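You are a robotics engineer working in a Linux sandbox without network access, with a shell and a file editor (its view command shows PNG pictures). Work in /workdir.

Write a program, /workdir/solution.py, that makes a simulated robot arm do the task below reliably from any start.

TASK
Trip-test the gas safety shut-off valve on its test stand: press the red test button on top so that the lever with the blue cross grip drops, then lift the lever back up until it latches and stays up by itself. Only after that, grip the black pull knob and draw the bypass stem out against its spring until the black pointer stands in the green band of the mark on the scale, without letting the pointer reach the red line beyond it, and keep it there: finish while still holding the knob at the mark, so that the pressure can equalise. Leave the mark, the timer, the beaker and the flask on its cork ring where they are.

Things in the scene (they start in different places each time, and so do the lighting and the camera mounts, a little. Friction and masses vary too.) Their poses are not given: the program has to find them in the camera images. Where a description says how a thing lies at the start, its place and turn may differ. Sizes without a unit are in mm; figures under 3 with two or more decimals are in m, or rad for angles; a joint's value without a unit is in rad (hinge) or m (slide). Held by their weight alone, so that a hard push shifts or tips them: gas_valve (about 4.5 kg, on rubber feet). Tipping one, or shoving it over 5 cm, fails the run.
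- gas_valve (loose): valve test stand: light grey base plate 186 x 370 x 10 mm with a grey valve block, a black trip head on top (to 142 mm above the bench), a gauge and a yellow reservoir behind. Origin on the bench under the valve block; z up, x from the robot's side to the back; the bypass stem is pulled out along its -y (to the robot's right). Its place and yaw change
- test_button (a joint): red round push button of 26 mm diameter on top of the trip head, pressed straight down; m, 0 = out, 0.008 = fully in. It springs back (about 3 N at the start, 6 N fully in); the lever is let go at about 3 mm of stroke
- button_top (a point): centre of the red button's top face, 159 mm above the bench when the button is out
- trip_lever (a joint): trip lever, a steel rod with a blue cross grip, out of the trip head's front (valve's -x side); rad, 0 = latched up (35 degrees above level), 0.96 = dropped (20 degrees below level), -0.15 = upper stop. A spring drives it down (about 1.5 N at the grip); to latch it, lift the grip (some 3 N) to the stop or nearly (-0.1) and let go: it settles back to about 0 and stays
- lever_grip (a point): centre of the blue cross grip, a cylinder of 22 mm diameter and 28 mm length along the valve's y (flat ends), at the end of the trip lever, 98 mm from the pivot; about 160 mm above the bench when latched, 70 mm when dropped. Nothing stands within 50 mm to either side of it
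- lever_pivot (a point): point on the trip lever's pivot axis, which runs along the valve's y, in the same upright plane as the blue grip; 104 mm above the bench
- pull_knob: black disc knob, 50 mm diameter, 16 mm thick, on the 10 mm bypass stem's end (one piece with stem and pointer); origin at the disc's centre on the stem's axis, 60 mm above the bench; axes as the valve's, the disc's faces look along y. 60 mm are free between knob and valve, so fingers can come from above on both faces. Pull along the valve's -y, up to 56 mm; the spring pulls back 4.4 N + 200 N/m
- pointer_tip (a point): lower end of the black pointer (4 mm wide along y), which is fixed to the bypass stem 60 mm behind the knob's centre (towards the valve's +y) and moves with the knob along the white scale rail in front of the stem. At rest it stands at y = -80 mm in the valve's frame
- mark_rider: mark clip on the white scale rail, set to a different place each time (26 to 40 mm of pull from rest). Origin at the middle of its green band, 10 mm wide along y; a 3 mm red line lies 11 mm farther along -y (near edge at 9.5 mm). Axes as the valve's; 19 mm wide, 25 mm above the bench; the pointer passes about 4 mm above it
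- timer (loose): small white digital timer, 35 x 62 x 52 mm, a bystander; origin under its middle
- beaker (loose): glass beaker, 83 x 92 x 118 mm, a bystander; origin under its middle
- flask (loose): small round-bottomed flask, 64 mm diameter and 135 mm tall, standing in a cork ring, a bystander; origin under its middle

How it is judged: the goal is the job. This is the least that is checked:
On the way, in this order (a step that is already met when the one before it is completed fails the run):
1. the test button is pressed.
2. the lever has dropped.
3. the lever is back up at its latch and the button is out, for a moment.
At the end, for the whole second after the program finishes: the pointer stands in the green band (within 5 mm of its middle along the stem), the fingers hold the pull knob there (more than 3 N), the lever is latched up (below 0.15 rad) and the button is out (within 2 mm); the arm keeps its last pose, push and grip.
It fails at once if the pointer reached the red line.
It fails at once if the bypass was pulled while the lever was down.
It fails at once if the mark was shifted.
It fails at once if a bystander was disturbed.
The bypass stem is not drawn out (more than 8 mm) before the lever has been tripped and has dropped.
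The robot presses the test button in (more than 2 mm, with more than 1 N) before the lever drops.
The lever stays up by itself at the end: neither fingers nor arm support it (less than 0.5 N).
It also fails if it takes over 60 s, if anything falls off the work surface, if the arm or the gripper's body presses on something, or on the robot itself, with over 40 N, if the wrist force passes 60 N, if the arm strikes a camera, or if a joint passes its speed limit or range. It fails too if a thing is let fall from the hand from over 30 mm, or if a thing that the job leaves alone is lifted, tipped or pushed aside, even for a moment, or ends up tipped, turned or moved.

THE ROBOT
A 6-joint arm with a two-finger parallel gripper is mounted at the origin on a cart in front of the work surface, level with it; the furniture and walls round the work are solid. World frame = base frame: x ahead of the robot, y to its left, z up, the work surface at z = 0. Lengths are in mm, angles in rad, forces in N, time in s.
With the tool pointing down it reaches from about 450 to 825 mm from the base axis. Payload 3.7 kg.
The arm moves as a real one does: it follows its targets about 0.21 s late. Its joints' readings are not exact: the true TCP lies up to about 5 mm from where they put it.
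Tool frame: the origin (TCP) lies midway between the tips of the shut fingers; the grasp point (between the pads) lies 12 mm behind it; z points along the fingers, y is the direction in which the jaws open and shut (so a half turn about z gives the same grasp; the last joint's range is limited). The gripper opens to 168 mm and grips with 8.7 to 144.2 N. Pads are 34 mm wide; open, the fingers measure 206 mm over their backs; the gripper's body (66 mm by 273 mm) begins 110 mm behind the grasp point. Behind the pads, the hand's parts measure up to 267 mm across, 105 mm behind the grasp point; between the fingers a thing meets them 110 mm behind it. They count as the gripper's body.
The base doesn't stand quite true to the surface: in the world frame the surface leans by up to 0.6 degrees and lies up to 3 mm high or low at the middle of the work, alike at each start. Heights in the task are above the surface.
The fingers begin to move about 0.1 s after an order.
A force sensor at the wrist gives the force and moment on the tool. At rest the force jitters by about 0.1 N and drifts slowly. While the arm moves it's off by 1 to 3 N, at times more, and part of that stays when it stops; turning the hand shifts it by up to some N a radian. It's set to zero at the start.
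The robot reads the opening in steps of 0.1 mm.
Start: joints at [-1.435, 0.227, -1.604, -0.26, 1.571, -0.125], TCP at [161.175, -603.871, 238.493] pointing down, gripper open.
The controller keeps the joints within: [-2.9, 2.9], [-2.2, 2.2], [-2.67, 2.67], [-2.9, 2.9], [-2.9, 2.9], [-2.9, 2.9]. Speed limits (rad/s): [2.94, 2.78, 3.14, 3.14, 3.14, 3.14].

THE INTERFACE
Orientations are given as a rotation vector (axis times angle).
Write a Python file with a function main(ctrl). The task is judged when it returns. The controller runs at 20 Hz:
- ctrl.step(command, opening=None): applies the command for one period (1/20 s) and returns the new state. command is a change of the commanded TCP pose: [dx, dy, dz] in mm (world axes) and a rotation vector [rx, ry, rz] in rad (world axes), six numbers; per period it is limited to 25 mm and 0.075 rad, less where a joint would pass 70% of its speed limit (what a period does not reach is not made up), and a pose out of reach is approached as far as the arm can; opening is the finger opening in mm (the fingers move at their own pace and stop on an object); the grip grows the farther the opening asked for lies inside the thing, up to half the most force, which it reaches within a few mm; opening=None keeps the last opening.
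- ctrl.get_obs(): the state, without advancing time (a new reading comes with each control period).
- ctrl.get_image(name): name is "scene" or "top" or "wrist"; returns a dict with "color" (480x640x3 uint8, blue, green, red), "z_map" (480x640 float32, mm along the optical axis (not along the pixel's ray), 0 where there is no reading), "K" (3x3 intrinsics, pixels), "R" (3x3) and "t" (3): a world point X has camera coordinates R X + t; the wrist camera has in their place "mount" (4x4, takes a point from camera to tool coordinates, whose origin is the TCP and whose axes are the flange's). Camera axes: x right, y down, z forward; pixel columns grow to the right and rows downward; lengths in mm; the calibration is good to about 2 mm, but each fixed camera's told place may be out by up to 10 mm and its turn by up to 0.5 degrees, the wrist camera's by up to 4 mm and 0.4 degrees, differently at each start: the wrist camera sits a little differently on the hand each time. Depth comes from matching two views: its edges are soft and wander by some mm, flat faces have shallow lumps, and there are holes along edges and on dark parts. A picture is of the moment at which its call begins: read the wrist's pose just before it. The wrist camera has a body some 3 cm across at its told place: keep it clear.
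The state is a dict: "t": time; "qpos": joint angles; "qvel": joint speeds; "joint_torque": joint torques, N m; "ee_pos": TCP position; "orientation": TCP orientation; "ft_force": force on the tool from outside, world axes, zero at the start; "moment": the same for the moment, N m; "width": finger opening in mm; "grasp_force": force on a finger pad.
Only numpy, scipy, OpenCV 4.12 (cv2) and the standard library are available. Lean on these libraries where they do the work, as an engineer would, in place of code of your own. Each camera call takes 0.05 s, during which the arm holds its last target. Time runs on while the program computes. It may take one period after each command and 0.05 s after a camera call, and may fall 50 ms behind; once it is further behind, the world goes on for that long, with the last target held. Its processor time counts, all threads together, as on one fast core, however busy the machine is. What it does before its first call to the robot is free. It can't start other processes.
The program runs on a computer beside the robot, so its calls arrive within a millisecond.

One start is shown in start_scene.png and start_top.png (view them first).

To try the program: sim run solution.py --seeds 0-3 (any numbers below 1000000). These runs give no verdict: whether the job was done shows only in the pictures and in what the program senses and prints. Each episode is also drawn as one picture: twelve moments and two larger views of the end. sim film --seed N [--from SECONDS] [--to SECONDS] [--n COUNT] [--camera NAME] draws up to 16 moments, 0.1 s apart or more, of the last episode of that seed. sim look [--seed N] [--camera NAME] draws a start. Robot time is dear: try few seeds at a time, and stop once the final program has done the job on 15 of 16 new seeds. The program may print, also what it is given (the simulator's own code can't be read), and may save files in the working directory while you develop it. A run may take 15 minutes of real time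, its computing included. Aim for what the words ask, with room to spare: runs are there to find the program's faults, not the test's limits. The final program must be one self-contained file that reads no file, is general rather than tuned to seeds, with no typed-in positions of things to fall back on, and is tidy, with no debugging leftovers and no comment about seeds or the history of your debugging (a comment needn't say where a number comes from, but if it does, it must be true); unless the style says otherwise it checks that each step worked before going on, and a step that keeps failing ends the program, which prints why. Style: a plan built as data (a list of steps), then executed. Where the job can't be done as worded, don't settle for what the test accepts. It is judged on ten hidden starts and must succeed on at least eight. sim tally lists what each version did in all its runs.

View /workdir/start_scene.png

View /workdir/start_top.png

```bash
cd /workdir; ls -la; sim --help; nproc; python3 -c "import matplotlib; print(matplotlib.__version__)"
```

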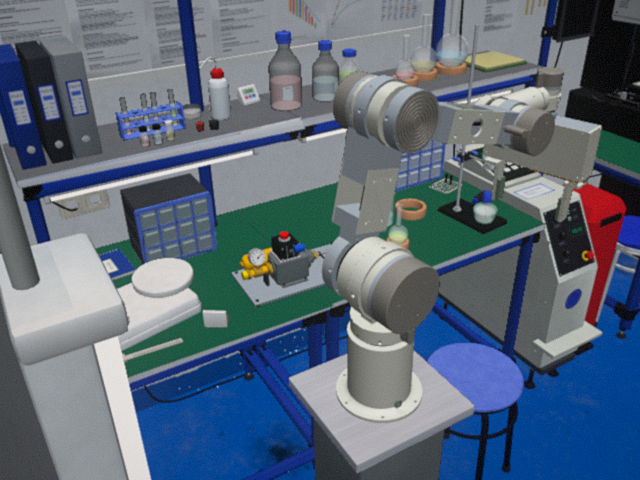

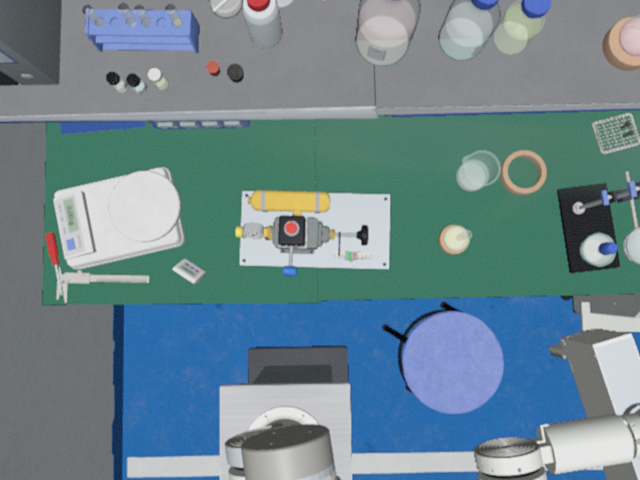

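```text
total 1004
drwxr-xr-x  3 agent agent   4096 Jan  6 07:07 .
drwxr-xr-x 23 root  root    4096 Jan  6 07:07 ..
drwxr-xr-x  2 agent agent   4096 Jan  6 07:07 pics
-rw-r--r--  1 agent agent 549829 Jan  1  1970 start_scene.png
-rw-r--r--  1 agent agent 462415 Jan  1  1970 start_top.png
usage: sim [-h] {run,look,film,tally} ...

positional arguments:
  {run,look,film,tally}

options:
  -h, --help            show this help message and exit
4
Traceback (most recent call last):
  File "<string>", line 1, in <module>
    import matplotlib; print(matplotlib.__version__)
    ^^^^^^^^^^^^^^^^^
ModuleNotFoundError: No module named 'matplotlib'
```

```bash
cd /workdir; for c in run look film tally; do sim $c --help; done; ls pics; python3 -V; python3 -c "import scipy,numpy;print(scipy.__version__,numpy.__version__)"; for s in 1 2 3 4; do sim look --seed $s --camera top; done; sim look --seed 1 --camera wrist
```

```text
usage: sim run [-h] [--seeds SEEDS] [--film] program

positional arguments:
  program

options:
  -h, --help     show this help message and exit
  --seeds SEEDS
  --film
usage: sim look [-h] [--seed SEED] [--camera CAMERA]

options:
  -h, --help       show this help message and exit
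  --seed SEED
  --camera CAMERA
usage: sim film [-h] [--seed SEED] [--from START] [--to STOP] [--n N]
                [--camera CAMERA]

options:
  -h, --help       show this help message and exit
  --seed SEED
  --from START
  --to STOP
  --n N
  --camera CAMERA
usage: sim tally [-h] [program]

positional arguments:
  program

options:
  -h, --help  show this help message and exit
Python 3.13.15
1.16.1 2.3.5
picture: /workdir/pics/look_1.png
picture: /workdir/pics/look_2.png
picture: /workdir/pics/look_3.png
picture: /workdir/pics/look_4.png
picture: /workdir/pics/look_5.png
```

```bash
cd /workdir; python3 -c "
import cv2,numpy as np
I=[cv2.imread(f'pics/look_{i}.png') for i in range(1,6)]
print([i.shape for i in I])
cv2.imwrite('m.png',np.vstack([np.hstack(I[:2]),np.hstack(I[2:4])]))"
```

View /workdir/m.png

View /workdir/pics/look_5.png

```text
[(480, 640, 3), (480, 640, 3), (480, 640, 3), (480, 640, 3), (480, 640, 3)]
```

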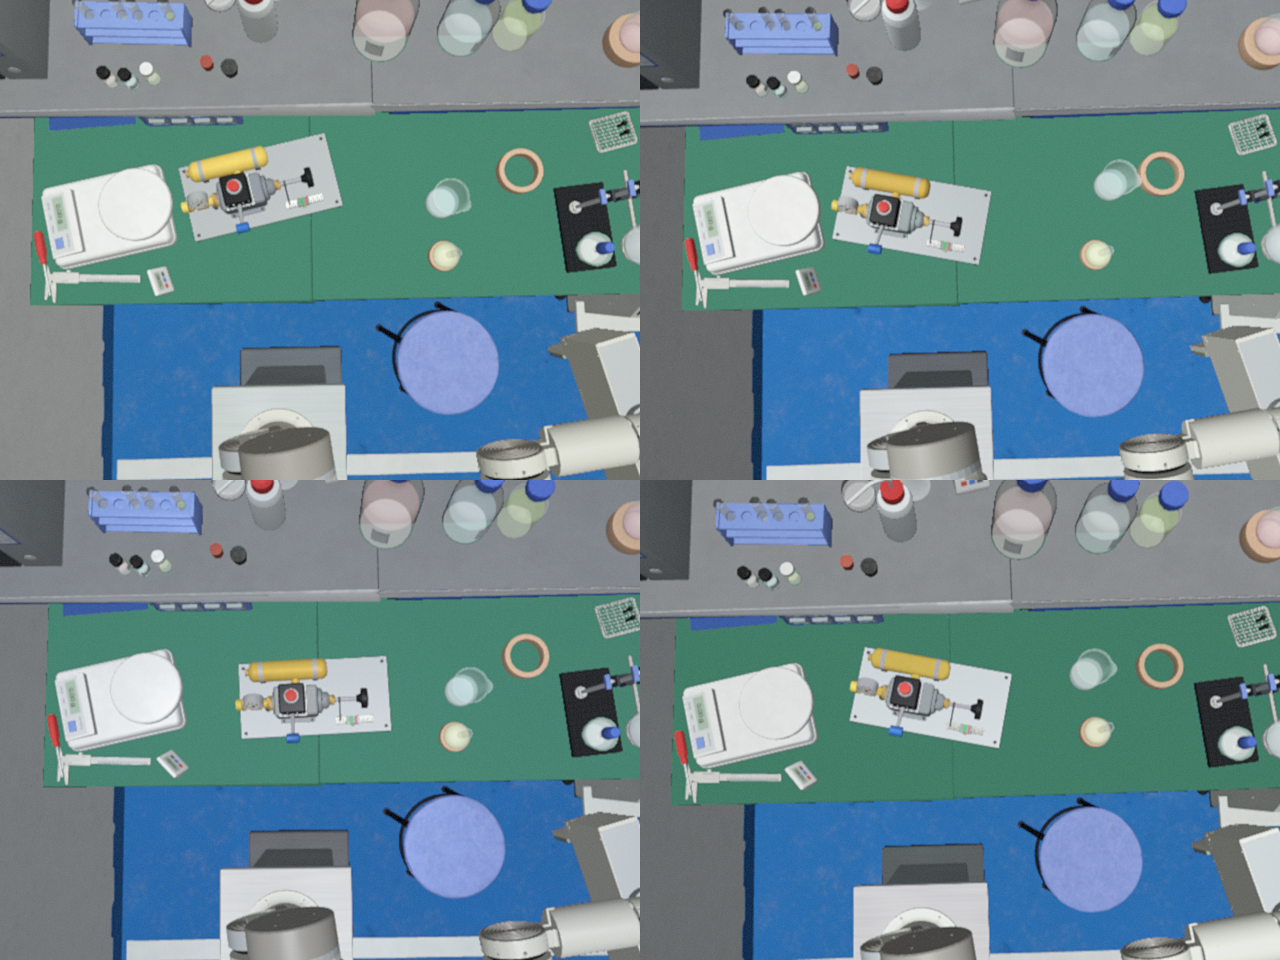

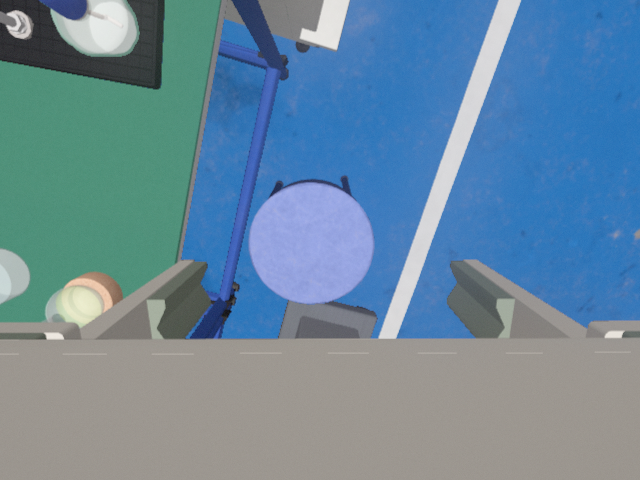

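```bash
cd /workdir; mkdir -p dev; cat > dev/p0.py <<'E'
import numpy as np, pickle
def main(ctrl):
    o=ctrl.get_obs(); print(o)
    d={n:ctrl.get_image(n) for n in ('scene','top','wrist')}
    for n in d:
        print(n,{k:v for k,v in d[n].items() if k not in('color','z_map')})
    pickle.dump((o,d),open('/workdir/dev/p0.pkl','wb'))
E
sim run dev/p0.py --seeds 1; ls dev
```

```text
seed 1: ran (1.45 s)
  peaks (forces smoothed over 0.04 s; joint_speed as a share of its limit): {'wrist_N': 0.04, 'joint_speed': 0.0}
  printed:
    {'t': 0.0, 'qpos': array([-1.43509485,  0.22723408, -1.60423433, -0.25952738,  1.57080744,
           -0.12509866]), 'qvel': array([-0.00025935,  0.00076206, -0.00265878,  0.00049957,  0.00364655,
            0.00308549]), 'joint_torque': array([-3.24000410e-01, -4.49087202e+01,  3.69742643e+01, -8.77793706e+00,
           -2.43198633e-02,  1.03190277e-02]), 'ee_pos': array([ 161.15200994, -603.66469063,  237.97229252]), 'orientation': array([-2.49079221e+00,  1.91323005e+00,  1.26555303e-03]), 'ft_force': array([0., 0., 0.]), 'moment': array([0.00748492, 0.00498966, 0.0028204 ]), 'grasp_force': 0.0, 'width': 168.046}
    scene {'K': array([[622.14724953,   0.        , 308.63424106],
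           [  0.        , 622.14724953, 238.67189794],
           [  0.        ,   0.        ,   1.        ]]), 'R': array([[-0.46893872, -0.88314547, -0.01227047],
           [-0.44561071,  0.24856274, -0.8600277 ],
           [ 0.76257955, -0.39783244, -0.51009978]]), 't': array([ 183.23597394,  353.76432222, 1416.67369567])}
    top {'K': array([[580.6378068 ,   0.        , 321.37055928],
           [  0.        , 580.6378068 , 233.9978255 ],
           [  0.        ,   0.        ,   1.        ]]), 'R': array([[-1.91163461e-02, -9.99817258e-01, -1.23422102e-04],
           [-9.95726160e-01,  1.90492806e-02, -9.03689071e-02],
           [ 9.03547440e-02, -1.60462869e-03, -9.95908352e-01]]), 't': array([ -88.75210885,  506.71087933, 1374.81288887])}
    wrist {'K': array([[332.34293695,   0.        , 323.23840232],
           [  0.        , 332.34293695, 241.10814144],
           [  0.        ,   0.        ,   1.        ]]), 'mount': array([[ 9.57351261e-04, -9.68872615e-01, -2.47557953e-01,
             8.39928269e+01],
           [ 9.99999441e-01,  1.03876288e-03, -1.98249252e-04,
            -5.56353890e+00],
           [ 4.49232283e-04, -2.47557625e-01,  9.68873067e-01,
            -2.19584649e+02],
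           [ 0.00000000e+00,  0.00000000e+00,  0.00000000e+00,
             1.00000000e+00]])}
1 run
p0.pkl
p0.py
```

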